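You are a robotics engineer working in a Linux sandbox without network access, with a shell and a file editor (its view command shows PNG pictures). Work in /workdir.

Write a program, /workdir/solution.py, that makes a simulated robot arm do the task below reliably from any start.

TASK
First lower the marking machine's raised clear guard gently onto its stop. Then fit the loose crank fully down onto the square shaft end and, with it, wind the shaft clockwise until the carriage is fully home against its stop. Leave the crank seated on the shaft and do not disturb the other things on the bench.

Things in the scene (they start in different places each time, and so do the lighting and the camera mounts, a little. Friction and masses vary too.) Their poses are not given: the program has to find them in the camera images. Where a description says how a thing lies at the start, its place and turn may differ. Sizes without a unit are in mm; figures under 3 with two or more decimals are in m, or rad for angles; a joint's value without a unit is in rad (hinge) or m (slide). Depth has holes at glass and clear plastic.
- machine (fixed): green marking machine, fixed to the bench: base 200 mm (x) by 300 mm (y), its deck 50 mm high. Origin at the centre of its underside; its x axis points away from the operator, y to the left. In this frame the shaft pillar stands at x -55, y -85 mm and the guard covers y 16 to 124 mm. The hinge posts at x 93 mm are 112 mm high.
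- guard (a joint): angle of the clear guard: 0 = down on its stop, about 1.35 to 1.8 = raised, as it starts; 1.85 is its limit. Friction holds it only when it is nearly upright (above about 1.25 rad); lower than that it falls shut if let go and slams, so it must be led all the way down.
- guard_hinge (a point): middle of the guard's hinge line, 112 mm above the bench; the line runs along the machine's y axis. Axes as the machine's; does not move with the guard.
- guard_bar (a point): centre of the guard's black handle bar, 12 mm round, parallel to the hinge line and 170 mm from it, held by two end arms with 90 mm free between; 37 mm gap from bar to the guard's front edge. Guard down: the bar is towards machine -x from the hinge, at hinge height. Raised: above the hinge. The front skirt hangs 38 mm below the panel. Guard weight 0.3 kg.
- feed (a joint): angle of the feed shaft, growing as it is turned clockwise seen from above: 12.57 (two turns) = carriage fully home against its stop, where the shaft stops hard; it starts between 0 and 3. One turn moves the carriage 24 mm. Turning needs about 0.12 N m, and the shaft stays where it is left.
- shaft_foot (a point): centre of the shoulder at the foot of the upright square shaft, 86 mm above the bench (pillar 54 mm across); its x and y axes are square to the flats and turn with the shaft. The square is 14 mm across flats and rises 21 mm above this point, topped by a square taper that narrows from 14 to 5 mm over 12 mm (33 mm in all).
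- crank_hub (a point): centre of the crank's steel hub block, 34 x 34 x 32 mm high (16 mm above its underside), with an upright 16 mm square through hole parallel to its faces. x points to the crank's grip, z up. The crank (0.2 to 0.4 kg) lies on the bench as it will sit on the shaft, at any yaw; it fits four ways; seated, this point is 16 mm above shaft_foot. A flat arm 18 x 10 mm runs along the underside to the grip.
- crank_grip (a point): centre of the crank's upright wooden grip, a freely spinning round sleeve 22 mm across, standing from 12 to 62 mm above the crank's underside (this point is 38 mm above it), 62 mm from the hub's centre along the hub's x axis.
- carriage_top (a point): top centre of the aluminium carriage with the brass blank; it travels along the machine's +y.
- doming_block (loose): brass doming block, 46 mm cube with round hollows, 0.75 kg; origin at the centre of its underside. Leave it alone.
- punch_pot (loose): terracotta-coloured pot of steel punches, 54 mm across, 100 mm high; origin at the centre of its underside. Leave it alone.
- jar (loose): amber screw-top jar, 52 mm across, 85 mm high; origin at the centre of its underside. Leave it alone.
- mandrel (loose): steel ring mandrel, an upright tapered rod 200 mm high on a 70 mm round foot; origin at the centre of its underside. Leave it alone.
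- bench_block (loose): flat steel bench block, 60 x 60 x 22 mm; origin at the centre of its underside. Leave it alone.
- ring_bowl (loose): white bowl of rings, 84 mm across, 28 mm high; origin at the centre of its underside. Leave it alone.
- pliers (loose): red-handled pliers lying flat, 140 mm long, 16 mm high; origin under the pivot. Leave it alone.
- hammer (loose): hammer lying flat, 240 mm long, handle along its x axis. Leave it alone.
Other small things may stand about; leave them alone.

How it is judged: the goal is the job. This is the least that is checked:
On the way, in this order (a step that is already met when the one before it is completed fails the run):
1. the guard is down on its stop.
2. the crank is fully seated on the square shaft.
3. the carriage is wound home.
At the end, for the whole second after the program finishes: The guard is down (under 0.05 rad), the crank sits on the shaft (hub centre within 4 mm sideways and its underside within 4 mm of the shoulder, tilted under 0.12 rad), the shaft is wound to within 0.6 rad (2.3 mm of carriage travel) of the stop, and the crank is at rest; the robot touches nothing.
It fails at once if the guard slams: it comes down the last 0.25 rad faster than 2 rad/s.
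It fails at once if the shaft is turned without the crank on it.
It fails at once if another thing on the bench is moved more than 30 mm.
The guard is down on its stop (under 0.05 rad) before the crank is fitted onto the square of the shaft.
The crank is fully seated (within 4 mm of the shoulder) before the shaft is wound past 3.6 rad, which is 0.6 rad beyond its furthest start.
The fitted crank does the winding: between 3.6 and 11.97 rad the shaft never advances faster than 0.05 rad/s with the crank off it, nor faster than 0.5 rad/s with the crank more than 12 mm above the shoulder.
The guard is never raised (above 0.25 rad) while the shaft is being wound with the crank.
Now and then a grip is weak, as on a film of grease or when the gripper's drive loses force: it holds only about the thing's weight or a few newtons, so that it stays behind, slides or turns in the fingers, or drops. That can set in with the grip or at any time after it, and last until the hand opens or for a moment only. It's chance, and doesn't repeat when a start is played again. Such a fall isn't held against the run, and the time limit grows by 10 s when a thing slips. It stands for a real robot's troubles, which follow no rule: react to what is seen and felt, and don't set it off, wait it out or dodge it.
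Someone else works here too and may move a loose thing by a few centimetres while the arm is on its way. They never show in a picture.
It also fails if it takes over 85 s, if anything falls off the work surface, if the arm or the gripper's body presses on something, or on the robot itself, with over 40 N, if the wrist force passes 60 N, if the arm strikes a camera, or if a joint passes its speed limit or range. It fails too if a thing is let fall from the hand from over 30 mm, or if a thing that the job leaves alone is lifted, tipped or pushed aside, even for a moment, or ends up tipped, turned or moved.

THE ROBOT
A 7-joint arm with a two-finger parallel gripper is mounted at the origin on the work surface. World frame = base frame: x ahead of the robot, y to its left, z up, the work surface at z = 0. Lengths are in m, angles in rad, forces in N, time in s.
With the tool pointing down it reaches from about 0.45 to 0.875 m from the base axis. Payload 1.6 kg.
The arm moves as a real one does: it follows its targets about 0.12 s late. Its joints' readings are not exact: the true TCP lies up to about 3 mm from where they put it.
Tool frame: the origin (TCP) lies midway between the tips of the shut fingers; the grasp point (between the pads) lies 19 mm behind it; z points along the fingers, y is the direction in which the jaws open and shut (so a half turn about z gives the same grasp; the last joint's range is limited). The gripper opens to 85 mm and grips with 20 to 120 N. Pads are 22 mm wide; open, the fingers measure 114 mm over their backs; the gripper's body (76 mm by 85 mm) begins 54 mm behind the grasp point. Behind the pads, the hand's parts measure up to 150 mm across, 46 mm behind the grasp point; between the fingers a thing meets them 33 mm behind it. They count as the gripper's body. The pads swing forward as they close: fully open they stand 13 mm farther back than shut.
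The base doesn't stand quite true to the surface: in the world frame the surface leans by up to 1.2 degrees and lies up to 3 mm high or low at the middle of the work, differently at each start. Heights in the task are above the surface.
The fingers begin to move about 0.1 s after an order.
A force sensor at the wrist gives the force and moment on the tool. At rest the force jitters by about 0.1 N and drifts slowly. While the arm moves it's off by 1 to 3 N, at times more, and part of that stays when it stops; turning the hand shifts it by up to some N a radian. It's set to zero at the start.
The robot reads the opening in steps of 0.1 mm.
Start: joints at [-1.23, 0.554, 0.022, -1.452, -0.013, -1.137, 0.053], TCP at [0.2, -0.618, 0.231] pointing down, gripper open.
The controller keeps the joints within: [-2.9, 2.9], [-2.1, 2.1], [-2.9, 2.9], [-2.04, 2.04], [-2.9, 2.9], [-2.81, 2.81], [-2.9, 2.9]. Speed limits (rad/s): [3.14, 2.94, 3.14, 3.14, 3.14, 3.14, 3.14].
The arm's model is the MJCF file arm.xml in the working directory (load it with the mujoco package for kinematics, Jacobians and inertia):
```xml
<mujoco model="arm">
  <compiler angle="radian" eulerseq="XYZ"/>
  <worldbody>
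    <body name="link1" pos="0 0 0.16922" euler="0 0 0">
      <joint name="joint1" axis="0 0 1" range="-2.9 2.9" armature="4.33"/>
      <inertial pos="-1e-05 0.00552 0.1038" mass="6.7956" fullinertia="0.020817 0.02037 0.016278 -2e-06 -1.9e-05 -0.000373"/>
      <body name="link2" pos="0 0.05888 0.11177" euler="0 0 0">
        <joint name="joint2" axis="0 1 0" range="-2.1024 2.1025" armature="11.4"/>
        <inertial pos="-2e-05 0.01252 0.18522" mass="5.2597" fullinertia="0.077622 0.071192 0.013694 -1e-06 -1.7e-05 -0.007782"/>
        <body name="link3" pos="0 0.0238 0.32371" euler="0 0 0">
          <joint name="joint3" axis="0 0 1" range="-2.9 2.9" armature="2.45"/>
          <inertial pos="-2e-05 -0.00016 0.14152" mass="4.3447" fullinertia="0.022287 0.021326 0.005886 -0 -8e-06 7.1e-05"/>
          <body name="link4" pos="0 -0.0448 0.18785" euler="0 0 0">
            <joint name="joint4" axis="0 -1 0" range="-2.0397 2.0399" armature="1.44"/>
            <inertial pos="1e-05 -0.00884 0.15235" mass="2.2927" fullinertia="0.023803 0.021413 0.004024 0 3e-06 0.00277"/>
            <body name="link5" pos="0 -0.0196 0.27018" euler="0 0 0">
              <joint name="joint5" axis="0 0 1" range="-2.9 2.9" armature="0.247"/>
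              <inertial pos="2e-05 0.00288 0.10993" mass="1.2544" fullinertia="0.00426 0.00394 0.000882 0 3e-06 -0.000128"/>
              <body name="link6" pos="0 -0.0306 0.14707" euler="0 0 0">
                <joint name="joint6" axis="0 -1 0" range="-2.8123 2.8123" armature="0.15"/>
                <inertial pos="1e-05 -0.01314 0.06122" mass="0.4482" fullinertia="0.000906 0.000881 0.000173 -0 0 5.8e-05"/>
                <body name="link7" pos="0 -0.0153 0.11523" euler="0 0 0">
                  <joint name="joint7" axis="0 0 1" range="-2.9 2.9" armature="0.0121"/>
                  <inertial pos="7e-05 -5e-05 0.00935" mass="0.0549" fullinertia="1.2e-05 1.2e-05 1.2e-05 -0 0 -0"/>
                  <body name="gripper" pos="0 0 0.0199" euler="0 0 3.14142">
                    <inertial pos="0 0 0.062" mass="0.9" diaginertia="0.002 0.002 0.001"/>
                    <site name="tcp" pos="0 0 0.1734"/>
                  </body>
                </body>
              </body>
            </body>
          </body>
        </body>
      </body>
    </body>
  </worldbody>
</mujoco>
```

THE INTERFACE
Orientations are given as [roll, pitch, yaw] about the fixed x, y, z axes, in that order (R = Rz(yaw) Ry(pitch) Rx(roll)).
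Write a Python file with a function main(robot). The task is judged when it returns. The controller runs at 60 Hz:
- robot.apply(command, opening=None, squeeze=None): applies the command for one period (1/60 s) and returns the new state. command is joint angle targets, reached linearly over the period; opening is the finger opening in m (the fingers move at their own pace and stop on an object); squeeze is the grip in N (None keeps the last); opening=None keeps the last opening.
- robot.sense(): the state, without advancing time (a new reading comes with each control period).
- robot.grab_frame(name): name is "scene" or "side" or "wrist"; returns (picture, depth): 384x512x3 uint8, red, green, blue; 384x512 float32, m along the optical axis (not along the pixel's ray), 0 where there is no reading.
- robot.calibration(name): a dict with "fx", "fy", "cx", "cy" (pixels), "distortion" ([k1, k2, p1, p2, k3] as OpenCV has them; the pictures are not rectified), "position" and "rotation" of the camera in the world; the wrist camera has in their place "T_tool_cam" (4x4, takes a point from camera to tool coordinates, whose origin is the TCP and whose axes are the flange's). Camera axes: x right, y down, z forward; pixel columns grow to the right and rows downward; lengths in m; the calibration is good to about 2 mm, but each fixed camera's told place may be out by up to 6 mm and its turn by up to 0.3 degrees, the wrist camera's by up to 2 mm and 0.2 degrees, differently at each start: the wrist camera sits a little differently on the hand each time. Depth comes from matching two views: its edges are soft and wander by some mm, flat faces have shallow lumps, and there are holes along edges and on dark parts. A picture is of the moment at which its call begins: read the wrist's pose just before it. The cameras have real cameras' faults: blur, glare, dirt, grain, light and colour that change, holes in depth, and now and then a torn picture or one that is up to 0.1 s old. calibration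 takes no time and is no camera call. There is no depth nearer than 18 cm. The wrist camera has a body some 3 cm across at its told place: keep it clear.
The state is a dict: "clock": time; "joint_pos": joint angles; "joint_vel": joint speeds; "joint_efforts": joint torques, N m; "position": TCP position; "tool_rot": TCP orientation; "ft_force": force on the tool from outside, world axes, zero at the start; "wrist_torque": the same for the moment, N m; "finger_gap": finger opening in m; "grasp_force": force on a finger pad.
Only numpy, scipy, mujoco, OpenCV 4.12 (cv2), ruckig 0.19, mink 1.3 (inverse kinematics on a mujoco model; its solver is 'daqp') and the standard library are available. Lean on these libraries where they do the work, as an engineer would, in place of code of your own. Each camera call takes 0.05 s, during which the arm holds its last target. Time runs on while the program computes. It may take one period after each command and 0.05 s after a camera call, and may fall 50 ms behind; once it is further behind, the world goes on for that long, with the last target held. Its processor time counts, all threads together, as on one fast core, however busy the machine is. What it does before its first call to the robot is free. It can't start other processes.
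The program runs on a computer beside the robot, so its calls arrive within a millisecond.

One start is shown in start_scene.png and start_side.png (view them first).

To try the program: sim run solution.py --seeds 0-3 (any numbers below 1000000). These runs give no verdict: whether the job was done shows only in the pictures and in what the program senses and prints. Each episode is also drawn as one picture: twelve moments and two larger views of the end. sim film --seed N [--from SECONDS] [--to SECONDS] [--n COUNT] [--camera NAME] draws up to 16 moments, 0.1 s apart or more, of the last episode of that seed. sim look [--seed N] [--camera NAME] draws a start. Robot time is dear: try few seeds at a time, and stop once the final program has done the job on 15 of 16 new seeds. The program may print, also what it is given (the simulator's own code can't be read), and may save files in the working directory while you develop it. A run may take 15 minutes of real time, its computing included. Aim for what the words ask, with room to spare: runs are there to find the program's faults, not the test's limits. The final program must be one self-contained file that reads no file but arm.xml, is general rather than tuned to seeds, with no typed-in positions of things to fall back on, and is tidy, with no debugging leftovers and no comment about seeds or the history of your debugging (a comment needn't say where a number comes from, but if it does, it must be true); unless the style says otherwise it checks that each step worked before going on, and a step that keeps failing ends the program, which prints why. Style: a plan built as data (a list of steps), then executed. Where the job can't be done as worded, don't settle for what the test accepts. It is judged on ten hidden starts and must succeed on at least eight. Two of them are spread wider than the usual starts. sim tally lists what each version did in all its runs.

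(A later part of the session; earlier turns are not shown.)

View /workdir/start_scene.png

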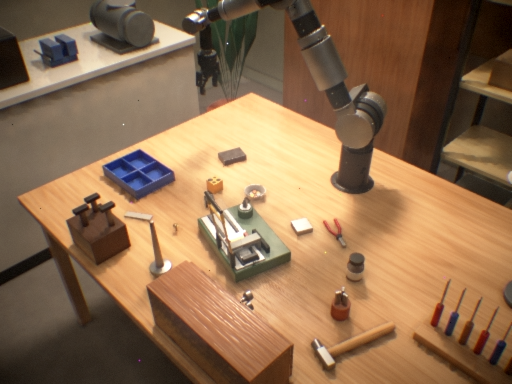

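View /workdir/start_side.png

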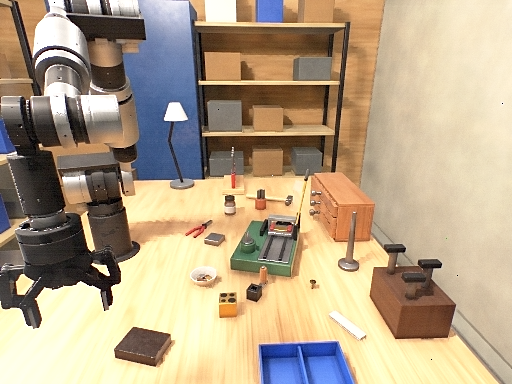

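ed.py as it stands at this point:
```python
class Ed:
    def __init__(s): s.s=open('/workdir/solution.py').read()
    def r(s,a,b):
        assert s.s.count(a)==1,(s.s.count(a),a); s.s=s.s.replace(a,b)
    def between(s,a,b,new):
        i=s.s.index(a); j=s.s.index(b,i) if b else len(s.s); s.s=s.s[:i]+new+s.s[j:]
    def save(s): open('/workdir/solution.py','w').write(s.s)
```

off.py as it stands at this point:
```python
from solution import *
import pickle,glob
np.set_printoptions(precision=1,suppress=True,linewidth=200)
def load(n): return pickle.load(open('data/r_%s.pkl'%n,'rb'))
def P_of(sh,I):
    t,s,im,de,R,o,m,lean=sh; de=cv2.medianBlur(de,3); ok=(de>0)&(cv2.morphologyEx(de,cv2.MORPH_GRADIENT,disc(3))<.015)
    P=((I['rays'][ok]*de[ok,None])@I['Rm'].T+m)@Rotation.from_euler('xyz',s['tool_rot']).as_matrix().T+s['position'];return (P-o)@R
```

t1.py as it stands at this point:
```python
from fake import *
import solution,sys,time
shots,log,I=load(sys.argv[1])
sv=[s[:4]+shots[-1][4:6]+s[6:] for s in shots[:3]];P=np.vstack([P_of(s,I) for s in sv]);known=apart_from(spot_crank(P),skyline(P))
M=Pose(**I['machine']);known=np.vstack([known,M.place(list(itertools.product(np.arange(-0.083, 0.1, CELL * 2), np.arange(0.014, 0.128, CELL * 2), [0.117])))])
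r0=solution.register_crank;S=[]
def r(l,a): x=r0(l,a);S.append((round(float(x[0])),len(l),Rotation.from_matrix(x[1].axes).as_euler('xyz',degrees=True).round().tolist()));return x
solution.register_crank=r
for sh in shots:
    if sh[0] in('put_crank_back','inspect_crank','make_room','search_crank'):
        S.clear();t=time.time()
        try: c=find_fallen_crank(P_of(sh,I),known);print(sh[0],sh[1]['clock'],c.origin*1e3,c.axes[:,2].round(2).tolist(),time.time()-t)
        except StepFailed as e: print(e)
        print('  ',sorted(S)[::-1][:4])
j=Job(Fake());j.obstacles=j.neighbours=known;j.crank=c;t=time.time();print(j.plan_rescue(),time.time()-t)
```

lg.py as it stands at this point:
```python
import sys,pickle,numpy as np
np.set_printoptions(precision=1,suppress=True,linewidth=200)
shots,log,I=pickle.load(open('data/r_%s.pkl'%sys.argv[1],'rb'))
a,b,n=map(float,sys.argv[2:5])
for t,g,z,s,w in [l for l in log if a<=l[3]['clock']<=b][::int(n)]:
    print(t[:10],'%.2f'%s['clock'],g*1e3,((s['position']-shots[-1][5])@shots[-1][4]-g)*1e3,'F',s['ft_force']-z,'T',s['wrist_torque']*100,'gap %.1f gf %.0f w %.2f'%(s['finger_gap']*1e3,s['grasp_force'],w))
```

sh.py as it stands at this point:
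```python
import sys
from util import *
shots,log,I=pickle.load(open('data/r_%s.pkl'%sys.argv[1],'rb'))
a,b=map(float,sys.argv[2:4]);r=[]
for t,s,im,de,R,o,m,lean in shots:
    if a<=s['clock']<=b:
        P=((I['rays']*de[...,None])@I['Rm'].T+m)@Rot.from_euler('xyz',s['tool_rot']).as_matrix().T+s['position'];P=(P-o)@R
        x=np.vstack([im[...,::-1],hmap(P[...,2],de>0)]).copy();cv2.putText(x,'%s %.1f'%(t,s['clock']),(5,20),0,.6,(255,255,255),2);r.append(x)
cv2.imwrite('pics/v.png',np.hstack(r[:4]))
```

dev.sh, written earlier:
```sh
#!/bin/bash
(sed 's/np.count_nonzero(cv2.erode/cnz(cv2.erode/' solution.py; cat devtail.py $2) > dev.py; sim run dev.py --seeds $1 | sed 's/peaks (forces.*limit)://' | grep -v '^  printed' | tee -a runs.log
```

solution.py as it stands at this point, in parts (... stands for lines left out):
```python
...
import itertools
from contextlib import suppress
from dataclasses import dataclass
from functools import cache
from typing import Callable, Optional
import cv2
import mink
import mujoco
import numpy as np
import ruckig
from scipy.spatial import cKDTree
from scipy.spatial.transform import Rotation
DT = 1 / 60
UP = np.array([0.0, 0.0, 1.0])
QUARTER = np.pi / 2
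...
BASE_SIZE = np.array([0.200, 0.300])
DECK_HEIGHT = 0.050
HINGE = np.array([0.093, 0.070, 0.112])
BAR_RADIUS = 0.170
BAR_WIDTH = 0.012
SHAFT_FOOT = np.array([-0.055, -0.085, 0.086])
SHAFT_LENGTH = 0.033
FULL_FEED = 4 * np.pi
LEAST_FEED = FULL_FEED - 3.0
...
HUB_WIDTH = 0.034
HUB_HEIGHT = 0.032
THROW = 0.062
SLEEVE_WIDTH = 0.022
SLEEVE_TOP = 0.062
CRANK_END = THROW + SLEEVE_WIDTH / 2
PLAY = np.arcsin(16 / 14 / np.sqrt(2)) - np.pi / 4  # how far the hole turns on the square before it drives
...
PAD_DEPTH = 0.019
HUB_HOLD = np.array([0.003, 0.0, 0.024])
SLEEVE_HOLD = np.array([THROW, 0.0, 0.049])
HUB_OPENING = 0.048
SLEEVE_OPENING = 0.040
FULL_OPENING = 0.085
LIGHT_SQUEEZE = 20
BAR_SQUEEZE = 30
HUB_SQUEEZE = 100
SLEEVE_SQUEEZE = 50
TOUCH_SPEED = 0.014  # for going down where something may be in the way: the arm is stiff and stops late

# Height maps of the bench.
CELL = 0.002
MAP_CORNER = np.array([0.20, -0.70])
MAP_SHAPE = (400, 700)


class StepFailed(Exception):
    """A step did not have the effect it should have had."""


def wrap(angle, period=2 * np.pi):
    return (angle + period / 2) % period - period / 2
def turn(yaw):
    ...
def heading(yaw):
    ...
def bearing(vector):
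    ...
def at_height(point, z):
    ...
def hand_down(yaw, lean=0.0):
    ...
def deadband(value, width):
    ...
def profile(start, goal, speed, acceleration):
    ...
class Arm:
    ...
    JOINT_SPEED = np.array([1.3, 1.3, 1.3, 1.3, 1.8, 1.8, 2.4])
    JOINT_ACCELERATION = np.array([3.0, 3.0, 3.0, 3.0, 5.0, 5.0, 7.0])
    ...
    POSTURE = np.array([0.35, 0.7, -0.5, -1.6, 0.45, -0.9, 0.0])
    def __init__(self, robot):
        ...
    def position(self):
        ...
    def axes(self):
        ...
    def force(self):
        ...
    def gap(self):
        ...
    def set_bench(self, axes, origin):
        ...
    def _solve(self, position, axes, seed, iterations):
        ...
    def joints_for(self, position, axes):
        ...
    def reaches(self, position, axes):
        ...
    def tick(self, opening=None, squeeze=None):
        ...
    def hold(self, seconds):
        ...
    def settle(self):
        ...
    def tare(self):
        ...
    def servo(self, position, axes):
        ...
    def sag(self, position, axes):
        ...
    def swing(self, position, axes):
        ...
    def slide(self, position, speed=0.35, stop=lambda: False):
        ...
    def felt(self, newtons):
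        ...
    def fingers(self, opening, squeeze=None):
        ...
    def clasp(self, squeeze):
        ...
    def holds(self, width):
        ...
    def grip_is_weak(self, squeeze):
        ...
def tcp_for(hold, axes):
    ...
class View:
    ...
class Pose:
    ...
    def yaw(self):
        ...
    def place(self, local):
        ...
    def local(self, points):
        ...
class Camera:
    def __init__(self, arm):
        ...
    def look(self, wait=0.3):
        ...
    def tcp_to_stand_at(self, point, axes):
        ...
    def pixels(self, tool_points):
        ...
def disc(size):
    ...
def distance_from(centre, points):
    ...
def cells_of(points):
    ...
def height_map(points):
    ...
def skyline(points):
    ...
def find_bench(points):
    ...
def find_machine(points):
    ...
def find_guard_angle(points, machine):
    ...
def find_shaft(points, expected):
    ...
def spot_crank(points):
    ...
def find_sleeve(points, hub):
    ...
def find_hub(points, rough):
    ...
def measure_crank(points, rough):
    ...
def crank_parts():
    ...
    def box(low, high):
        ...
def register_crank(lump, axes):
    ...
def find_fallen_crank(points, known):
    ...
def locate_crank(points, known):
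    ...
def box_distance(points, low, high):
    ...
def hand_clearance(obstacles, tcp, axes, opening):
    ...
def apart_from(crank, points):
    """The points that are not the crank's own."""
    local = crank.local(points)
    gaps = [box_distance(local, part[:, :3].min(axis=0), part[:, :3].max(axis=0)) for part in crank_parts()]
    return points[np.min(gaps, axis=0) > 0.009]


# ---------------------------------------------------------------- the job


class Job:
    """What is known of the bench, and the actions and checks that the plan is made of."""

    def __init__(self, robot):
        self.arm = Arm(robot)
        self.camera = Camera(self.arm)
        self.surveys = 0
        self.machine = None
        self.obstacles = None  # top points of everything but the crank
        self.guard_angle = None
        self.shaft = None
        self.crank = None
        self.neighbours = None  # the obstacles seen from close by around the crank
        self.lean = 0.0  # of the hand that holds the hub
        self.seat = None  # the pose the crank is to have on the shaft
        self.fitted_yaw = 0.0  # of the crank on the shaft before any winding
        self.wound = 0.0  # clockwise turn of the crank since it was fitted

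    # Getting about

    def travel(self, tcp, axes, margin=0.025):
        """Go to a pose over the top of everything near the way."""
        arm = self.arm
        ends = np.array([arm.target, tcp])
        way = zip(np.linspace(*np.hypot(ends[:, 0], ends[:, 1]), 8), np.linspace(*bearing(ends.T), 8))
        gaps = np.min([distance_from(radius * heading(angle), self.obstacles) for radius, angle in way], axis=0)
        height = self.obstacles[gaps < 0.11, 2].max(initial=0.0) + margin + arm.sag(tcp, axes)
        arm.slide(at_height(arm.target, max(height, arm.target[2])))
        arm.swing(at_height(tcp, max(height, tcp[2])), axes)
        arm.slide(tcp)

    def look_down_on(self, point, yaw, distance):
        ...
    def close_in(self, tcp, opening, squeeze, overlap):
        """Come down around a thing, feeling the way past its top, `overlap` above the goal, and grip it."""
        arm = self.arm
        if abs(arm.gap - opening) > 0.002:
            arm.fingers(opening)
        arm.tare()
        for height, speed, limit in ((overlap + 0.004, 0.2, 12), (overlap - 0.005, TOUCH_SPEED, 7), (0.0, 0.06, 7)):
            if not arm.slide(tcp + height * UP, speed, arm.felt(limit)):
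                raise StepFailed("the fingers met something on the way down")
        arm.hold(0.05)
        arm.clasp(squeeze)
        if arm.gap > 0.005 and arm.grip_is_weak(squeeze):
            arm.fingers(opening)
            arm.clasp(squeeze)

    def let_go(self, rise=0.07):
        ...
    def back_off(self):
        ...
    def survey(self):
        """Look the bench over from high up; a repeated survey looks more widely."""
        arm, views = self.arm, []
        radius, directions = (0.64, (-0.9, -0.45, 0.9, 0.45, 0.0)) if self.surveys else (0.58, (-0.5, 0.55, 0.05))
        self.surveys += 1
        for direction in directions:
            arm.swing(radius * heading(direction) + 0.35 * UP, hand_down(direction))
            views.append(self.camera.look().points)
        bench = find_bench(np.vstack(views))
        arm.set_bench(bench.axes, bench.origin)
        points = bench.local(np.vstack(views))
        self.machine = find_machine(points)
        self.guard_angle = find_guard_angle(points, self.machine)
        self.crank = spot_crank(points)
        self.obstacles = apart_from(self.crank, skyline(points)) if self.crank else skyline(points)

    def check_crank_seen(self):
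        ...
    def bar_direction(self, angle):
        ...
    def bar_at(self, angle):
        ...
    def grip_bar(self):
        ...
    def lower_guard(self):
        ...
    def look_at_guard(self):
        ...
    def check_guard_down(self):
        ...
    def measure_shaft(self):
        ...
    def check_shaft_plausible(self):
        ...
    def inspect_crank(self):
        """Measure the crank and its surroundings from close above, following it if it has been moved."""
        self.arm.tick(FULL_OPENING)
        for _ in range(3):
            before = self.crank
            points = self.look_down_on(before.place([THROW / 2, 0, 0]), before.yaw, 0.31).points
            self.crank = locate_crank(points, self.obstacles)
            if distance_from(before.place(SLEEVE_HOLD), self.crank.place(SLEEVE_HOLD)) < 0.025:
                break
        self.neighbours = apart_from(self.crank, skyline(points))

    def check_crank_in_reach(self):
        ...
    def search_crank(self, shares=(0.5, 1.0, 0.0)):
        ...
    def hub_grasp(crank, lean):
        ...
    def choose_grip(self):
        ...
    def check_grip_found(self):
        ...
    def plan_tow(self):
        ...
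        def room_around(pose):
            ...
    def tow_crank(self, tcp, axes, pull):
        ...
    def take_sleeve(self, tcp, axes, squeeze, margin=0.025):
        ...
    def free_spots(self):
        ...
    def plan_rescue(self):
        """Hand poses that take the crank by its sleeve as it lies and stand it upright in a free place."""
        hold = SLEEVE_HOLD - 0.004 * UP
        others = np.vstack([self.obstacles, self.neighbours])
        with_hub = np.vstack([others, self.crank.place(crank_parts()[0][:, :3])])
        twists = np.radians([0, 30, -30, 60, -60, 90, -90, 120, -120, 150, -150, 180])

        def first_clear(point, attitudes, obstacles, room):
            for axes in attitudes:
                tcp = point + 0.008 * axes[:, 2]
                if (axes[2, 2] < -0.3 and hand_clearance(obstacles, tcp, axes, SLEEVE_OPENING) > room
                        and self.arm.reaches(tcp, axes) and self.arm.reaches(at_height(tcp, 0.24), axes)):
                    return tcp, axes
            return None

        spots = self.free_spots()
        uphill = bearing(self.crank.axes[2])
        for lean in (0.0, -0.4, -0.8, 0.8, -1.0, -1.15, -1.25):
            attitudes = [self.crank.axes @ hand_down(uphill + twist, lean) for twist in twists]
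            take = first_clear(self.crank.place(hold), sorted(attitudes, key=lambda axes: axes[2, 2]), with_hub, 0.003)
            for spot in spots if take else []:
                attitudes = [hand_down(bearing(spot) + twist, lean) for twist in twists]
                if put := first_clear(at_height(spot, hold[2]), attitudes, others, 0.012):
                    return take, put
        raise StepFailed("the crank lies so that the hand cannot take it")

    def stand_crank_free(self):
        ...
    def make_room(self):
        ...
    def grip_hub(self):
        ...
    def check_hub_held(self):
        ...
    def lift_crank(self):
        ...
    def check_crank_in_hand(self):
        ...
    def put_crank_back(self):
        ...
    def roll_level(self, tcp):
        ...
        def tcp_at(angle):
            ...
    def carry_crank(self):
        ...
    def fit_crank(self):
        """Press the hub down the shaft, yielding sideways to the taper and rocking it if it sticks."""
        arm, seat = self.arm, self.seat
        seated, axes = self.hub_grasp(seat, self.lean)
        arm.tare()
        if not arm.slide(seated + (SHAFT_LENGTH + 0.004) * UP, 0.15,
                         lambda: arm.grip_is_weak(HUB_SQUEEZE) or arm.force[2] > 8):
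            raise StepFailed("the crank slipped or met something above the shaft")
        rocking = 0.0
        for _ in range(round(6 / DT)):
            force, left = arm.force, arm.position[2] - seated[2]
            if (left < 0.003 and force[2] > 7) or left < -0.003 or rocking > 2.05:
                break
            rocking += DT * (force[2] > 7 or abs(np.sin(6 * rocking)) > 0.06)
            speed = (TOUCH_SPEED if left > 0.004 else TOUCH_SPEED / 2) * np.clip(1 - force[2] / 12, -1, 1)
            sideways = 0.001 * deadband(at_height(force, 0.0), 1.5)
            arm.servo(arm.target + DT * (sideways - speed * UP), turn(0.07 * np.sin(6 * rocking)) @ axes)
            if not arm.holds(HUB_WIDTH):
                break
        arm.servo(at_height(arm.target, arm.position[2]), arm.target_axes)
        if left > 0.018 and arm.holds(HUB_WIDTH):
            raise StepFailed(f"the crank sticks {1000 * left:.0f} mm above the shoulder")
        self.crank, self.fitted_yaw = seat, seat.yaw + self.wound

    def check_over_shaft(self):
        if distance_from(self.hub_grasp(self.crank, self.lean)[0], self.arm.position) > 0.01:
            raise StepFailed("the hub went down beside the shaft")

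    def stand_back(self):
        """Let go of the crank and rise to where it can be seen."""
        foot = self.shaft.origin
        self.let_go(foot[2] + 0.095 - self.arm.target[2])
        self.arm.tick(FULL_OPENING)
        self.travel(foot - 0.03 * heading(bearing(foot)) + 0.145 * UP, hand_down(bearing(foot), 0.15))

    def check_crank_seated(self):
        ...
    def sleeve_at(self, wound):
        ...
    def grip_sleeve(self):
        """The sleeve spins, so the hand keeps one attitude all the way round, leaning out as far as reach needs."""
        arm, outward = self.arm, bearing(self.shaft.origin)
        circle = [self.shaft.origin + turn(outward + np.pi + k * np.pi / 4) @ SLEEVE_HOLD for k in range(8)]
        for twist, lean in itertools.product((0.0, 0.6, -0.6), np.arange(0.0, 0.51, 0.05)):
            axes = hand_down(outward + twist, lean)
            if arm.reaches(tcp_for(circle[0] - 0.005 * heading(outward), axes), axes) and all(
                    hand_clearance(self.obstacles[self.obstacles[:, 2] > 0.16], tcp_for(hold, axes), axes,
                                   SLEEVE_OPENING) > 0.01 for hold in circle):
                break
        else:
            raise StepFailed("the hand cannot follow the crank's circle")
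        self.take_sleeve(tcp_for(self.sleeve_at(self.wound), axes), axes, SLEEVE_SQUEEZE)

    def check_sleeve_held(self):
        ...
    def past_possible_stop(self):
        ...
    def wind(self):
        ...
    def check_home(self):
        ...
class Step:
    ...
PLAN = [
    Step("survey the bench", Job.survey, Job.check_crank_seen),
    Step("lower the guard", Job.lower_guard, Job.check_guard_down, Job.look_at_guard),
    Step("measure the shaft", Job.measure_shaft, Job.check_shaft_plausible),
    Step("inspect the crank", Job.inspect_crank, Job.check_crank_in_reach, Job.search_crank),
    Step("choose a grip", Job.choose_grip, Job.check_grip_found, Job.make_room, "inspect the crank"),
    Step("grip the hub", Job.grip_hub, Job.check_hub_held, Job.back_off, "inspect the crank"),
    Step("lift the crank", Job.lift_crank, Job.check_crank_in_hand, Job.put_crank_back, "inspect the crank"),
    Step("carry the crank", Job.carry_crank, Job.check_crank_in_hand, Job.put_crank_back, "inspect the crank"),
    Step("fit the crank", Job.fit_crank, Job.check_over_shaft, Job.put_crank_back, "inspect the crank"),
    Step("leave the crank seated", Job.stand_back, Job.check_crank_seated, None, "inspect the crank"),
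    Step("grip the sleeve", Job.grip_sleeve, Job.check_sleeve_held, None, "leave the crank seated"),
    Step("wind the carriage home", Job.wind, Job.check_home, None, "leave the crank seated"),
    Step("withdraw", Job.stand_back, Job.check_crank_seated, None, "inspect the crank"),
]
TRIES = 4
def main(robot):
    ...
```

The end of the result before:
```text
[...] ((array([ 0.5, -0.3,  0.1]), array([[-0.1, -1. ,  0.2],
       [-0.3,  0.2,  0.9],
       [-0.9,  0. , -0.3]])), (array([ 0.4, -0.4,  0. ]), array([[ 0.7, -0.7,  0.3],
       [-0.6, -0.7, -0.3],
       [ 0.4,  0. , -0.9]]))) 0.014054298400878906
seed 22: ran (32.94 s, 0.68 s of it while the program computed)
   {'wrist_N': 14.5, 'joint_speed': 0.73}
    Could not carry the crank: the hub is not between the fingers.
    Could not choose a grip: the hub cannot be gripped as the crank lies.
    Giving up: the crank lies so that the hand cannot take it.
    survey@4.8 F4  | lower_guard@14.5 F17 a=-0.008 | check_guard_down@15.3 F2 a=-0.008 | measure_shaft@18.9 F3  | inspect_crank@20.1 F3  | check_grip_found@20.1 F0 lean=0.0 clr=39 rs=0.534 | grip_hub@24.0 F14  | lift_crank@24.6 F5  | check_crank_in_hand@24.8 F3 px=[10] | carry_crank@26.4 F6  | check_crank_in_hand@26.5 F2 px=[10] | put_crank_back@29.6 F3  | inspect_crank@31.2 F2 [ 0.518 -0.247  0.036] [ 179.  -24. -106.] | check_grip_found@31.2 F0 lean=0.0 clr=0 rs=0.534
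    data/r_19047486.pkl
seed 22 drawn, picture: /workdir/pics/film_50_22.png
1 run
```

```bash
cd /workdir; mk(){ sed "1s/.*/FAULTS=$2/" h1.py > $1; }
mk h3.py "[('check_crank_in_hand',40,14,.0340,100)]"
mk h4.py "[('check_crank_in_hand',62,30,.035,100)]"
./dev.sh 22 h3.py | cut -c1-1500; ./dev.sh 23-25 h4.py | sed 's/survey@.*lift_crank@2/.../'
```

```text
seed 22: ran (61.48 s, 0.13 s of it while the program computed)
   {'wrist_N': 15.65, 'joint_speed': 0.73}
    Could not carry the crank: the hub is not between the fingers.
    Done: the guard is down, the crank is seated and the carriage is home.
    survey@4.8 F4  | lower_guard@14.5 F18 a=-0.010 | check_guard_down@15.3 F2 a=-0.008 | measure_shaft@18.9 F3  | inspect_crank@20.1 F3  | check_grip_found@20.1 F0 lean=0.0 clr=39 rs=0.534 | grip_hub@24.0 F14  | lift_crank@24.6 F5  | check_crank_in_hand@24.8 F4 px=[14] | carry_crank@26.4 F6  | check_crank_in_hand@26.6 F2 px=[14] | put_crank_back@29.6 F3  | inspect_crank@31.2 F3  | check_grip_found@31.2 F0 lean=0.0 clr=42 rs=0.534 | grip_hub@36.1 F16  | lift_crank@36.7 F5  | check_crank_in_hand@36.9 F3 px=[5] | carry_crank@38.5 F7  | check_crank_in_hand@38.7 F4 px=[12] | fit_crank@42.5 F7 off=[0.1 0.  0. ] | stand_back@44.9 F8  | check_crank_seated@45.2 F1 d=[ 2.2 -0.5 -0.7] | grip_sleeve@49.0 F3  | wind@58.2 F16 w=9.94 past=0.20 | stand_back@59.8 F11  | check_crank_seated@60.1 F2 d=[ 1.   0.1 -0.6]
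    data/r_19150896.pkl
seed 22 drawn, picture: /workdir/pics/film_51_22.png
1 run
seed 23: stopped at 85.00 s: out of time (85.0 s, 1.27 s of it while the program computed)
   {'wrist_N': 15.31, 'joint_speed': 0.73}; upsets: ['crank was moved 27 mm at 19.3 s']
    Could not carry the crank: the hub is not between the fingers.
    Could not choose a grip: the hub cannot be gripped as the crank lies.
    Could not lift the crank: the crank does not come up with the hand.
    ...7.0 F5  | check_crank_in_hand@27.1 F4 px=[28] | carry_crank@28.8 F6  | check_crank_in_hand@29.0 F2 px=[28] | put_crank_back@32.2 F4  | inspect_crank@34.8 F5 [ 0.591 -0.158  0.016] [-90.   0. 153.] | check_grip_found@34.8 F0 lean=0.0 clr=0 rs=0.512 | make_room@53.1 F11  | inspect_crank@54.5 F4  | check_grip_found@54.5 F0 lean=0.0 clr=47 rs=0.512 | grip_hub@58.5 F15  | lift_crank@58.5 F4  | put_crank_back@60.0 F5  | inspect_crank@60.8 F3  | check_grip_found@60.8 F0 lean=0.0 clr=48 rs=0.512 | grip_hub@64.7 F14  | lift_crank@65.3 F6  | check_crank_in_hand@65.5 F4 px=[8] | carry_crank@67.3 F7  | check_crank_in_hand@67.4 F5 px=[23] | fit_crank@71.2 F10 off=[ 0.  -0.1 -0.7] | stand_back@73.6 F14  | check_crank_seated@73.9 F2 d=[ 2.1  0.3 -0.7] | grip_sleeve@77.7 F3  | wind@85.0 F10 w=9.69 past=-0.46
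    data/r_19262156.pkl
seed 24: ran (36.49 s, 1.27 s of it while the program computed)
   {'wrist_N': 17.23, 'joint_speed': 0.73}; upsets: ['crank was moved 35 mm at 21.0 s']
    Could not carry the crank: the hub is not between the fingers.
    Could not choose a grip: the hub cannot be gripped as the crank lies.
    Giving up: the crank lies so that the hand cannot take it.
    ...7.6 F4  | check_crank_in_hand@27.7 F3 px=[2] | carry_crank@29.7 F5  | check_crank_in_hand@29.9 F1 px=[2] | put_crank_back@32.6 F4  | inspect_crank@34.4 F3 [0.517 0.252 0.017] [ 89.   0. -44.] | check_grip_found@34.4 F0 lean=0.0 clr=0 rs=0.519
    data/r_19196761.pkl
seed 25: ran (81.75 s, 0.87 s of it while the program computed)
   {'wrist_N': 14.57, 'joint_speed': 0.73}
    Could not carry the crank: the hub is not between the fingers.
    Could not choose a grip: the hub cannot be gripped as the crank lies.
    Done: the guard is down, the crank is seated and the carriage is home.
    ...4.7 F4  | check_crank_in_hand@24.9 F3 px=[15] | carry_crank@26.7 F6  | check_crank_in_hand@26.9 F1 px=[15] | put_crank_back@29.5 F3  | inspect_crank@30.8 F3 [0.529 0.142 0.016] [-90.   0.  38.] | check_grip_found@30.8 F0 lean=0.0 clr=0 rs=0.513 | make_room@47.0 F9  | inspect_crank@48.8 F4  | check_grip_found@48.8 F0 lean=0.0 clr=96 rs=0.513 | grip_hub@52.8 F14  | lift_crank@53.5 F4  | check_crank_in_hand@53.6 F3 px=[22] | carry_crank@55.6 F6  | check_crank_in_hand@55.7 F3 px=[19] | fit_crank@59.6 F12 off=[ 0.1  0.  -0.7] | stand_back@61.9 F11  | check_crank_seated@62.2 F1 d=[ 1.5  0.2 -0.6] | grip_sleeve@66.0 F3  | wind@78.4 F15 w=12.36 past=0.19 | stand_back@80.0 F11  | check_crank_seated@80.3 F1 d=[ 1.   0.3 -0.6]
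    data/r_19256586.pkl
seed 23 drawn, picture: /workdir/pics/film_54_23.png
seed 24 drawn, picture: /workdir/pics/film_54_24.png
seed 25 drawn, picture: /workdir/pics/film_54_25.png
3 run
```

```bash
cd /workdir; python3 - <<'E'
from ed import Ed
e=Ed()
e.r("-1.15, -1.25):","-1.15, -1.25, -1.4):")
e.r("axes[2, 2] < -0.3 and","axes[2, 2] < -0.15 and")
e.r("        arm, seat = self.arm, self.seat\n        seated, axes = self.hub_grasp(seat, self.lean)","        arm = self.arm\n        seated, axes = self.hub_grasp(self.seat, self.lean)")
e.between("        if left > 0.018","    def stand_back",'''
    def check_on_square(self):
        miss = self.arm.position - self.hub_grasp(self.seat, self.lean)[0]
        if self.arm.holds(HUB_WIDTH) and (miss[2] > 0.018 or np.hypot(*miss[:2]) > 0.01):
            raise StepFailed("the hub does not go onto the square")
        self.crank, self.fitted_yaw = self.seat, self.seat.yaw + self.wound

''')
e.save()
E
cat > t2.py <<'E'
from off import *
import os
for f in sorted(glob.glob('data/r_*'),key=os.path.getmtime)[10:]:
    shots,log,I=pickle.load(open(f,'rb'));M=Pose(**I['machine']);foot=I['shaft']['origin']
    G=[l for l in log if l[0]=='lower_guard' and l[3]['finger_gap']<.0125 and l[1][2]<.26]
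    gf=min(l[3]['grasp_force'] for l in G[:-4]);fz=np.array([(l[3]['ft_force']-l[2])[2] for l in G if l[1][2]<.11]);k=np.argmax(fz>5.5)
    W=[l for l in log if l[0]=='wind'];t=0;T=[]
    for l in W:
        r=heading(bearing(l[1]-foot));t+=.4*((l[3]['ft_force']-l[2])@np.cross(UP,r)-t);T.append(t)
    sv=[s[:4]+shots[-1][4:6]+s[6:] for s in shots[:3]];S=skyline(np.vstack([P_of(s,I) for s in sv]));L=M.local(S);m=S[(L[:,1]<-.03)&(S[:,0]<.82)&(S[:,1]>-.3)&(S[:,1]<-.06)];m=m[m[:,2].argmax()]
    def edge(sh):
        Q=M.local(P_of(sh,I));Q=Q[(abs(Q[:,0]-.035)<.025)&(abs(Q[:,2]-.074)<.005)&(Q[:,1]>-.05)&(Q[:,1]<.06)];return np.percentile(Q[:,1],3)*1e3-(M.local(foot)[1]*1e3+85) if len(Q)>40 else np.nan
    e0=edge([s for s in shots if s[0]=='measure_shaft'][0])
    if W: print(f[7:15],'guard mingf %.0f preF %.1f | tang max %.1f | mandrel %s | edge0 %.1f  +travel %.1f  end %.1f'%(gf,fz[:max(k-3,1)].max(),max(x for x,l in zip(T,W) if l[4]<W[-1][4]-.25),m*1e3,e0,e0+(W[-1][4]-.32)*24/6.283,edge(shots[-1])))
E
python3 t2.py; python3 t1.py 19196761 | tail -6
```

```text
Traceback (most recent call last):
  File "/workdir/t2.py", line 1, in <module>
    from off import *
  File "/workdir/off.py", line 1, in <module>
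    from solution import *
  File "/workdir/solution.py", line 1087, in <module>
    Step("fit the crank", Job.fit_crank, Job.check_over_shaft, Job.put_crank_back, "inspect the crank"),
                                         ^^^^^^^^^^^^^^^^^^^^
AttributeError: type object 'Job' has no attribute 'check_over_shaft'
Traceback (most recent call last):
  File "/workdir/t1.py", line 1, in <module>
    from fake import *
  File "/workdir/fake.py", line 1, in <module>
    from off import *
  File "/workdir/off.py", line 1, in <module>
    from solution import *
  File "/workdir/solution.py", line 1087, in <module>
    Step("fit the crank", Job.fit_crank, Job.check_over_shaft, Job.put_crank_back, "inspect the crank"),
                                         ^^^^^^^^^^^^^^^^^^^^
AttributeError: type object 'Job' has no attribute 'check_over_shaft'
```

```bash
cd /workdir; sed -i 's/Job.check_over_shaft/Job.check_on_square/' solution.py; python3 t2.py; python3 t1.py 19196761 2>&1| tail -6
```

```text
17305831 guard mingf 30 preF 1.8 | tang max 3.6 | mandrel [ 756.  -156.   200.6] | edge0 6.9  +travel 50.0  end nan
17367871 guard mingf 30 preF 2.1 | tang max 4.4 | mandrel [ 800. -176.  125.] | edge0 3.9  +travel 49.2  end nan
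17369346 guard mingf 29 preF 0.9 | tang max 4.2 | mandrel [ 772.  -172.   200.1] | edge0 3.3  +travel 49.8  end nan
17382918 guard mingf 30 preF 1.8 | tang max 4.2 | mandrel [ 760.  -204.   201.1] | edge0 12.8  +travel 49.7  end nan
17414721 guard mingf 30 preF 1.9 | tang max 3.5 | mandrel [ 768.  -244.   179.1] | edge0 9.7  +travel 51.3  end nan
17439585 guard mingf 29 preF 1.9 | tang max 3.6 | mandrel [ 800.  -140.   187.4] | edge0 4.0  +travel 50.4  end nan
17460789 guard mingf 31 preF 1.8 | tang max 3.6 | mandrel [ 784.  -128.   189.3] | edge0 5.6  +travel 49.4  end nan
17464964 guard mingf 30 preF 1.6 | tang max 3.5 | mandrel [ 788.  -176.   145.9] | edge0 3.1  +travel 51.1  end nan
17495073 guard mingf 30 preF 1.8 | tang max 4.3 | mandrel [ 772.  -156.   199.7] | edge0 9.7  +travel 51.1  end nan
17784520 guard mingf 30 preF 1.7 | tang max 4.2 | mandrel [ 756.  -188.   199.1] | edge0 13.2  +travel 50.8  end nan
17889224 guard mingf 30 preF 2.0 | tang max 3.6 | mandrel [ 760.  -204.   201.1] | edge0 12.9  +travel 49.8  end nan
17998826 guard mingf 30 preF 1.6 | tang max 3.7 | mandrel [ 788.  -176.   145.9] | edge0 3.1  +travel 51.0  end nan
18082637 guard mingf 30 preF 2.2 | tang max 3.9 | mandrel [ 764.  -168.   200.3] | edge0 12.1  +travel 48.5  end nan
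18083371 guard mingf 30 preF 1.5 | tang max 4.6 | mandrel [ 764.  -156.   199.5] | edge0 13.1  +travel 49.9  end nan
18086601 guard mingf 30 preF 1.5 | tang max 3.3 | mandrel [ 788.  -128.   184.3] | edge0 10.6  +travel 50.4  end nan
18122283 guard mingf 30 preF 1.6 | tang max 3.9 | mandrel [512.  -88.  117.8] | edge0 2.6  +travel 49.8  end nan
18174917 guard mingf 30 preF 1.8 | tang max 3.4 | mandrel [ 776.  -172.   198.2] | edge0 12.3  +travel 50.4  end nan
18177612 guard mingf 31 preF 2.1 | tang max 3.5 | mandrel [ 796.  -168.   146.2] | edge0 6.8  +travel 48.2  end nan
18183980 guard mingf 30 preF 2.0 | tang max 4.3 | mandrel [ 760. -212.  199.] | edge0 4.1  +travel 50.0  end nan
18303683 guard mingf 30 preF 1.6 | tang max 3.9 | mandrel [512.  -88.  117.8] | edge0 2.7  +travel 49.8  end nan
18404056 guard mingf 30 preF 1.9 | tang max 3.7 | mandrel [ 764.  -168.   200.3] | edge0 12.3  +travel 49.0  end nan
18514021 guard mingf 30 preF 1.5 | tang max 3.7 | mandrel [ 764.  -156.   199.5] | edge0 13.1  +travel 49.8  end nan
18632728 guard mingf 30 preF 2.1 | tang max 3.3 | mandrel [ 760.  -204.   201.1] | edge0 12.8  +travel 49.8  end nan
18711913 guard mingf 30 preF 2.0 | tang max 3.7 | mandrel [ 764.  -168.   200.3] | edge0 12.0  +travel 48.5  end nan
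18801997 guard mingf 31 preF 2.1 | tang max 3.6 | mandrel [ 796.  -168.   146.2] | edge0 6.8  +travel 48.2  end nan
18816404 guard mingf 30 preF 1.8 | tang max 3.2 | mandrel [ 776.  -172.   198.2] | edge0 12.5  +travel 50.5  end nan
19150896 guard mingf 30 preF 1.7 | tang max 3.4 | mandrel [ 764.  -156.   199.5] | edge0 13.2  +travel 49.9  end nan
19256586 guard mingf 30 preF 1.7 | tang max 3.6 | mandrel [ 760. -212.  199.] | edge0 4.0  +travel 49.9  end nan
19262156 guard mingf 30 preF 1.5 | tang max 4.0 | mandrel [ 776.  -172.   198.2] | edge0 12.4  +travel 48.1  end 11.6
  File "/workdir/t1.py", line 15, in <module>
    j=Job(Fake());j.obstacles=j.neighbours=known;j.crank=c;t=time.time();print(j.plan_rescue(),time.time()-t)
                                                                               ~~~~~~~~~~~~~^^
  File "/workdir/solution.py", line 864, in plan_rescue
    raise StepFailed("the crank lies so that the hand cannot take it")
solution.StepFailed: the crank lies so that the hand cannot take it
```

```bash
cd /workdir; python3 - <<'E'
from ed import Ed
e=Ed()
e.r('''        self.obstacles = apart_from(self.crank, skyline(points)) if self.crank else skyline(points)
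''','''        # The skyline smooths thin rods away, so what is tall is also kept as it was seen.
        self.obstacles = np.vstack([skyline(points), points[points[:, 2] > TALL][::4]])
        if self.crank:
            self.obstacles = apart_from(self.crank, self.obstacles)
''')
e.r("MAP_SHAPE = (400, 700)\n","MAP_SHAPE = (400, 700)\nTALL = 0.125  # higher than any part of the machine with its guard down\n")
e.r("self.neighbours = apart_from(self.crank, skyline(points))","self.neighbours = np.vstack([apart_from(self.crank, skyline(points)), self.tall_obstacles])")
e.r('''hand_clearance(self.obstacles[self.obstacles[:, 2] > 0.16], tcp_for(hold, axes), axes,
                                   SLEEVE_OPENING) > 0.01 for hold in circle):''','''hand_clearance(self.tall_obstacles, tcp_for(hold, axes), axes, SLEEVE_OPENING) > 0.01
                    for hold in circle):''')
e.r('''    # Getting about
''','''    # Getting about

    @property
    def tall_obstacles(self):
        return self.obstacles[self.obstacles[:, 2] > TALL]
''')
e.save()
E
python3 - <<'E'
from off import *
import os
seen=set()
for f in sorted(glob.glob('data/r_*'),key=os.path.getmtime):
    shots,log,I=pickle.load(open(f,'rb'));M=Pose(**I['machine']);key=tuple(np.round(M.origin,2))
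    if key in seen: continue
    seen.add(key)
    P=np.vstack([P_of(s[:4]+shots[-1][4:6]+s[6:],I) for s in shots[:3]]);S=P[P[:,2]>TALL][::4];S=S[box_distance(M.local(S),[-0.1, -0.01, 0.12], [0.16, 0.15, 0.35])>0]
    m=S[(S[:,0]<.85)&(S[:,1]>-.3)&(S[:,1]<-.06)];n=S[np.hypot(S[:,0],S[:,1])<.72]
    print(f[7:15],len(S),len(m),round(m[:,2].max(initial=0),3),'near',len(n),(n[:3]*1e3).round().tolist())
E
mk(){ sed "1s/.*/FAULTS=$2/" h1.py > $1; }
mk h3.py "[('check_crank_in_hand',40,7,.0340,100)]"
mk h4.py "[('carry_crank',22,30,.0345,100)]"
./dev.sh 22 h3.py | sed 's/survey@.*lift_crank@2/.../'; ./dev.sh 25 h4.py | sed 's/survey@.*lift_crank@2/.../'
```

```text
16618692 912 295 0.201 near 0 []
16633084 608 73 0.165 near 0 []
16916540 855 254 0.201 near 0 []
16937959 588 20 0.14 near 0 []
16939174 887 284 0.202 near 0 []
16951678 743 199 0.2 near 0 []
16992945 555 18 0.143 near 0 []
17011306 587 0 0.0 near 0 []
17014410 746 205 0.2 near 0 []
17336711 953 300 0.199 near 0 []
17367871 545 1 0.125 near 0 []
17369346 849 263 0.2 near 0 []
17382918 791 257 0.201 near 0 []
17414721 708 112 0.18 near 0 []
17464964 609 47 0.146 near 0 []
17495073 842 298 0.2 near 0 []
18082637 838 302 0.2 near 0 []
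18083371 891 295 0.199 near 0 []
18086601 724 170 0.186 near 0 []
18174917 809 246 0.198 near 0 []
18177612 525 32 0.146 near 0 []
18183980 805 233 0.199 near 0 []
seed 22: stopped at 34.13 s: the force at the wrist passed 60 N (34.13 s, 0.18 s of it while the program computed)
   {'wrist_N': 61.86, 'joint_speed': 0.73}
    Could not carry the crank: the crank has shifted in the fingers.
    ...4.7 F5  | check_crank_in_hand@24.9 F4 px=[0] | carry_crank@26.5 F10  | check_crank_in_hand@26.7 F5 px=[1496] | put_crank_back@34.1 F72 
    data/r_19367228.pkl
seed 22 drawn, picture: /workdir/pics/film_55_22.png
1 run
seed 25: ran (65.98 s, 1.07 s of it while the program computed)
   {'wrist_N': 16.73, 'joint_speed': 0.73}
    Could not fit the crank: the crank slipped or met something above the shaft.
    Done: the guard is down, the crank is seated and the carriage is home.
    ...4.6 F4  | check_crank_in_hand@24.8 F3 px=[31] | carry_crank@26.6 F6  | check_crank_in_hand@26.7 F3 px=[36] | fit_crank@27.4 F3 off=[-1.6  3.1 78.5] | put_crank_back@32.2 F5  | inspect_crank@33.8 F4 [ 0.495 -0.13   0.085] [-0. -1. 52.] | check_grip_found@33.8 F0 lean=0.0 clr=10 rs=0.513 | grip_hub@38.5 F11  | lift_crank@39.2 F8  | check_crank_in_hand@39.3 F3 px=[195] | carry_crank@40.1 F4  | check_crank_in_hand@40.2 F3 px=[179] | fit_crank@44.2 F10 off=[-1.6  1.8 -0.8] | stand_back@46.2 F11  | check_crank_seated@46.5 F1 d=[ 1.8  0.3 -0.6] | grip_sleeve@50.3 F4  | wind@62.7 F17 w=12.34 past=0.17 | stand_back@64.3 F12  | check_crank_seated@64.6 F2 d=[ 1.7  0.7 -0.6]
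    data/r_19466488.pkl
seed 25 drawn, picture: /workdir/pics/film_56_25.png
1 run
```

```bash
cd /workdir; python3 lg.py 19367228 28 34.2 8; python3 sh.py 19367228 24.5 28; sim film --seed 22 --from 28.4 --to 34.1 --n 12 --camera wrist; cp $(ls -t pics/part_*|head -1) pics/p.png
```

View /workdir/pics/p.png

```text
put_crank_ 28.00 [ 519.5 -116.   187.4] [ -65.8 -168.8    0.6] F [-1.1 -2.9 -4.8] T [-20.6   6.8  -1.4] gap 31.0 gf 102 w 0.00
put_crank_ 28.13 [ 519.5 -116.   187.4] [ -84.8 -197.8    0.7] F [-1.6 -1.8 -2.2] T [-18.8  12.   -2.5] gap 31.0 gf 102 w 0.00
put_crank_ 28.27 [ 430.6 -320.   186.3] [-0.7 -0.7  1.8] F [-0.5 -0.3 -3.1] T [-5.2  3.2 -2. ] gap 31.0 gf 102 w 0.00
put_crank_ 28.40 [ 430.6 -320.   168.6] [ 0.2 -1.1 17.3] F [-1.2 -0.6 -1.8] T [-2.4  0.3 -3.3] gap 31.0 gf 102 w 0.00
put_crank_ 28.53 [ 430.6 -320.   128.4] [ 2.1 -0.4 37. ] F [-0.   0.1 -1.1] T [ 0.4  0.9 -1.7] gap 31.0 gf 102 w 0.00
put_crank_ 28.67 [ 430.6 -320.    88.3] [ 2.2  0.6 36.3] F [-0.1 -0.7 -4.8] T [-0.8 -1.4 -2. ] gap 31.0 gf 102 w 0.00
put_crank_ 28.80 [ 430.6 -320.    70.9] [ 0.4  1.4 14.5] F [ 0.1 -0.9 -6.5] T [-1.1  0.  -1.8] gap 31.0 gf 102 w 0.00
put_crank_ 28.93 [ 430.6 -320.    69.8] [-0.6  1.4 -0.5] F [ 0.3 -0.2 -4.6] T [-0.7  0.6 -2.1] gap 31.0 gf 102 w 0.00
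put_crank_ 29.07 [ 430.6 -320.    69.8] [0.7 0.4 0.1] F [-0.3 -0.2 -3.1] T [-0.2  0.8 -2.2] gap 31.0 gf 102 w 0.00
put_crank_ 29.20 [ 430.6 -320.    69.8] [1.  0.  1.1] F [0.1 0.  0. ] T [-1.7 -0.5 -1.5] gap 31.0 gf 102 w 0.00
put_crank_ 29.33 [ 430.6 -320.    69.4] [0.6 0.  1.3] F [-0.2 -0.2 -0.1] T [-1.2  1.2 -1.8] gap 31.0 gf 102 w 0.00
put_crank_ 29.47 [ 430.6 -320.    67.9] [ 0.6 -0.1  2.5] F [-0.1 -0.5  0.1] T [-1.6  1.  -0.9] gap 31.0 gf 102 w 0.00
put_crank_ 29.60 [ 430.6 -320.    66. ] [ 0.4 -0.   2.3] F [ 0.3  0.  -0.9] T [-1.7  0.7 -2.1] gap 31.0 gf 102 w 0.00
put_crank_ 29.73 [ 430.6 -320.    64.1] [0.1 0.  1.7] F [ 0.1  0.4 -0.1] T [-1.4  0.3 -2.4] gap 31.0 gf 102 w 0.00
put_crank_ 29.87 [ 430.6 -320.    62.3] [0.  0.  1.6] F [-0.  -0.1 -0.3] T [-1.7  0.6 -1.5] gap 31.0 gf 102 w 0.00
put_crank_ 30.00 [ 430.6 -320.    60.4] [0.1 0.  1.6] F [0.1 0.  0.1] T [-0.5 -0.7 -2.2] gap 31.0 gf 102 w 0.00
put_crank_ 30.13 [ 430.6 -320.    58.5] [0.1 0.1 1.6] F [-0.2  0.  -0.1] T [-0.9 -0.5 -2. ] gap 31.0 gf 102 w 0.00
put_crank_ 30.27 [ 430.6 -320.    56.7] [0.1 0.1 1.6] F [ 0.3 -0.1 -0.4] T [-1.6 -0.5 -1.7] gap 31.0 gf 102 w 0.00
put_crank_ 30.40 [ 430.6 -320.    54.8] [0.1 0.1 1.6] F [ 0.  -0.1 -0.1] T [-0.9 -0.1 -2.8] gap 31.0 gf 102 w 0.00
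put_crank_ 30.53 [ 430.6 -320.    52.9] [0.1 0.1 1.6] F [0.1 0.2 0.1] T [-1.2 -0.1 -1.8] gap 31.0 gf 102 w 0.00
put_crank_ 30.67 [ 430.6 -320.    51.1] [0.1 0.1 1.6] F [ 0.  -0.1 -0.1] T [-0.3 -0.1 -2.3] gap 31.0 gf 102 w 0.00
put_crank_ 30.80 [ 430.6 -320.    49.2] [0.1 0.1 1.6] F [-0.1 -0.  -0.1] T [-0.7  0.8 -1.7] gap 31.0 gf 102 w 0.00
put_crank_ 30.93 [ 430.6 -320.    47.3] [0.  0.1 1.6] F [-0.2 -0.2 -0.3] T [-1.4  0.1 -1.3] gap 31.0 gf 102 w 0.00
put_crank_ 31.07 [ 430.6 -320.    45.5] [0.1 0.1 1.6] F [ 0.7 -0.1 -0. ] T [-1.4 -0.4 -2.5] gap 31.0 gf 102 w 0.00
put_crank_ 31.20 [ 430.6 -320.    43.6] [0.1 0.1 1.6] F [ 0.1 -0.2 -0.2] T [-1.6 -0.2 -2.7] gap 31.0 gf 102 w 0.00
put_crank_ 31.33 [ 430.6 -320.    41.7] [0.1 0.1 1.6] F [ 0.5 -0.1  0.1] T [-0.1  0.  -1.9] gap 31.0 gf 102 w 0.00
put_crank_ 31.47 [ 430.6 -320.    39.9] [0.1 0.1 1.6] F [-0.1 -0.1  0.1] T [-0.4  0.4 -2.2] gap 31.0 gf 102 w 0.00
put_crank_ 31.60 [ 430.6 -320.    38. ] [0.1 0.1 1.6] F [ 0.3 -0.1  0.1] T [-0.5 -0.4 -2. ] gap 31.0 gf 102 w 0.00
put_crank_ 31.73 [ 430.6 -320.    36.1] [0.1 0.1 1.6] F [ 0.1 -0.3 -0.1] T [-1.6  0.1 -1.2] gap 31.0 gf 102 w 0.00
put_crank_ 31.87 [ 430.6 -320.    34.3] [0.1 0.1 1.6] F [-0.  -0.5 -0.3] T [-1.7  0.6 -2.7] gap 31.0 gf 102 w 0.00
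put_crank_ 32.00 [ 430.6 -320.    32.4] [0.1 0.1 1.6] F [ 0.1 -0.1 -0.4] T [-1.5  1.3 -1.3] gap 31.0 gf 102 w 0.00
put_crank_ 32.13 [ 430.6 -320.    30.5] [0.1 0.1 1.6] F [ 0.3 -0.1 -0.3] T [-1.5  1.  -1.5] gap 31.0 gf 102 w 0.00
put_crank_ 32.27 [ 430.6 -320.    28.7] [0.1 0.1 1.6] F [ 0.2 -0.4 -0.3] T [-1.2  0.1 -1.8] gap 31.0 gf 102 w 0.00
put_crank_ 32.40 [ 430.6 -320.    26.8] [0.1 0.1 1.6] F [ 0.3 -0.4 -0.4] T [-2.1 -0.1 -3.1] gap 31.0 gf 102 w 0.00
put_crank_ 32.53 [ 430.6 -320.    24.9] [0.1 0.1 1.6] F [-0.  -0.1  0.5] T [-1.7  1.8 -2.1] gap 31.0 gf 102 w 0.00
put_crank_ 32.67 [ 430.6 -320.    25.2] [-0.1 -0.3 -0.2] F [-1.2 -0.6  5.4] T [20.  -0.3  2.7] gap 31.0 gf 103 w 0.00
put_crank_ 32.80 [ 430.5 -320.3   26. ] [-0.1 -0.1 -1.4] F [-1.4  0.1  6.3] T [37.8 -4.2  6.3] gap 31.0 gf 103 w 0.00
put_crank_ 32.93 [ 433.2 -317.4   26. ] [-2.8 -3.  -0.7] F [0.4 0.9 3.4] T [ 33.7 -23.2   0.5] gap 31.0 gf 103 w 0.00
put_crank_ 33.07 [ 437.6 -313.1   26. ] [-5.3 -4.8 -0.4] F [-0.2 -1.2  3.2] T [ 1.8 -2.1 -2.3] gap 31.0 gf 103 w 0.00
put_crank_ 33.20 [ 437.6 -313.    26. ] [-1.1 -0.9  0.2] F [-0.3 -0.1  1.3] T [ 3.6 -4.7 -1.9] gap 31.0 gf 103 w 0.00
put_crank_ 33.33 [ 437.6 -313.    25.2] [-0.4 -0.3  1. ] F [-0.2 -0.3  1. ] T [3.5 0.4 0.4] gap 31.0 gf 103 w 0.00
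put_crank_ 33.47 [ 437.6 -313.    24.2] [-0.5 -0.4  1.5] F [-0.  -0.6  2.7] T [-0.5 -9.2 -3.3] gap 31.0 gf 103 w 0.00
put_crank_ 33.60 [ 437.6 -313.    24. ] [-0.4 -0.4  0.7] F [-1.  -1.   6.1] T [11.8 -6.5 -1.2] gap 31.0 gf 103 w 0.00
put_crank_ 33.73 [ 437.4 -313.2   23.6] [-0.1 -0.2  0.8] F [-1.3 -0.8  7.1] T [19.  -3.1  1.7] gap 31.0 gf 103 w 0.00
put_crank_ 33.87 [ 436.3 -314.3   21.4] [1.4 0.9 2.5] F [-1.5 -1.   9.3] T [20.3 -8.1  1.4] gap 31.0 gf 103 w 0.00
put_crank_ 34.00 [ 434.4 -316.2   16.9] [3.1 2.2 4.9] F [-2.5 -0.  15.6] T [ 79.9 -25.8   8.6] gap 31.0 gf 104 w 0.00
picture: /workdir/pics/part_2_22.png
```

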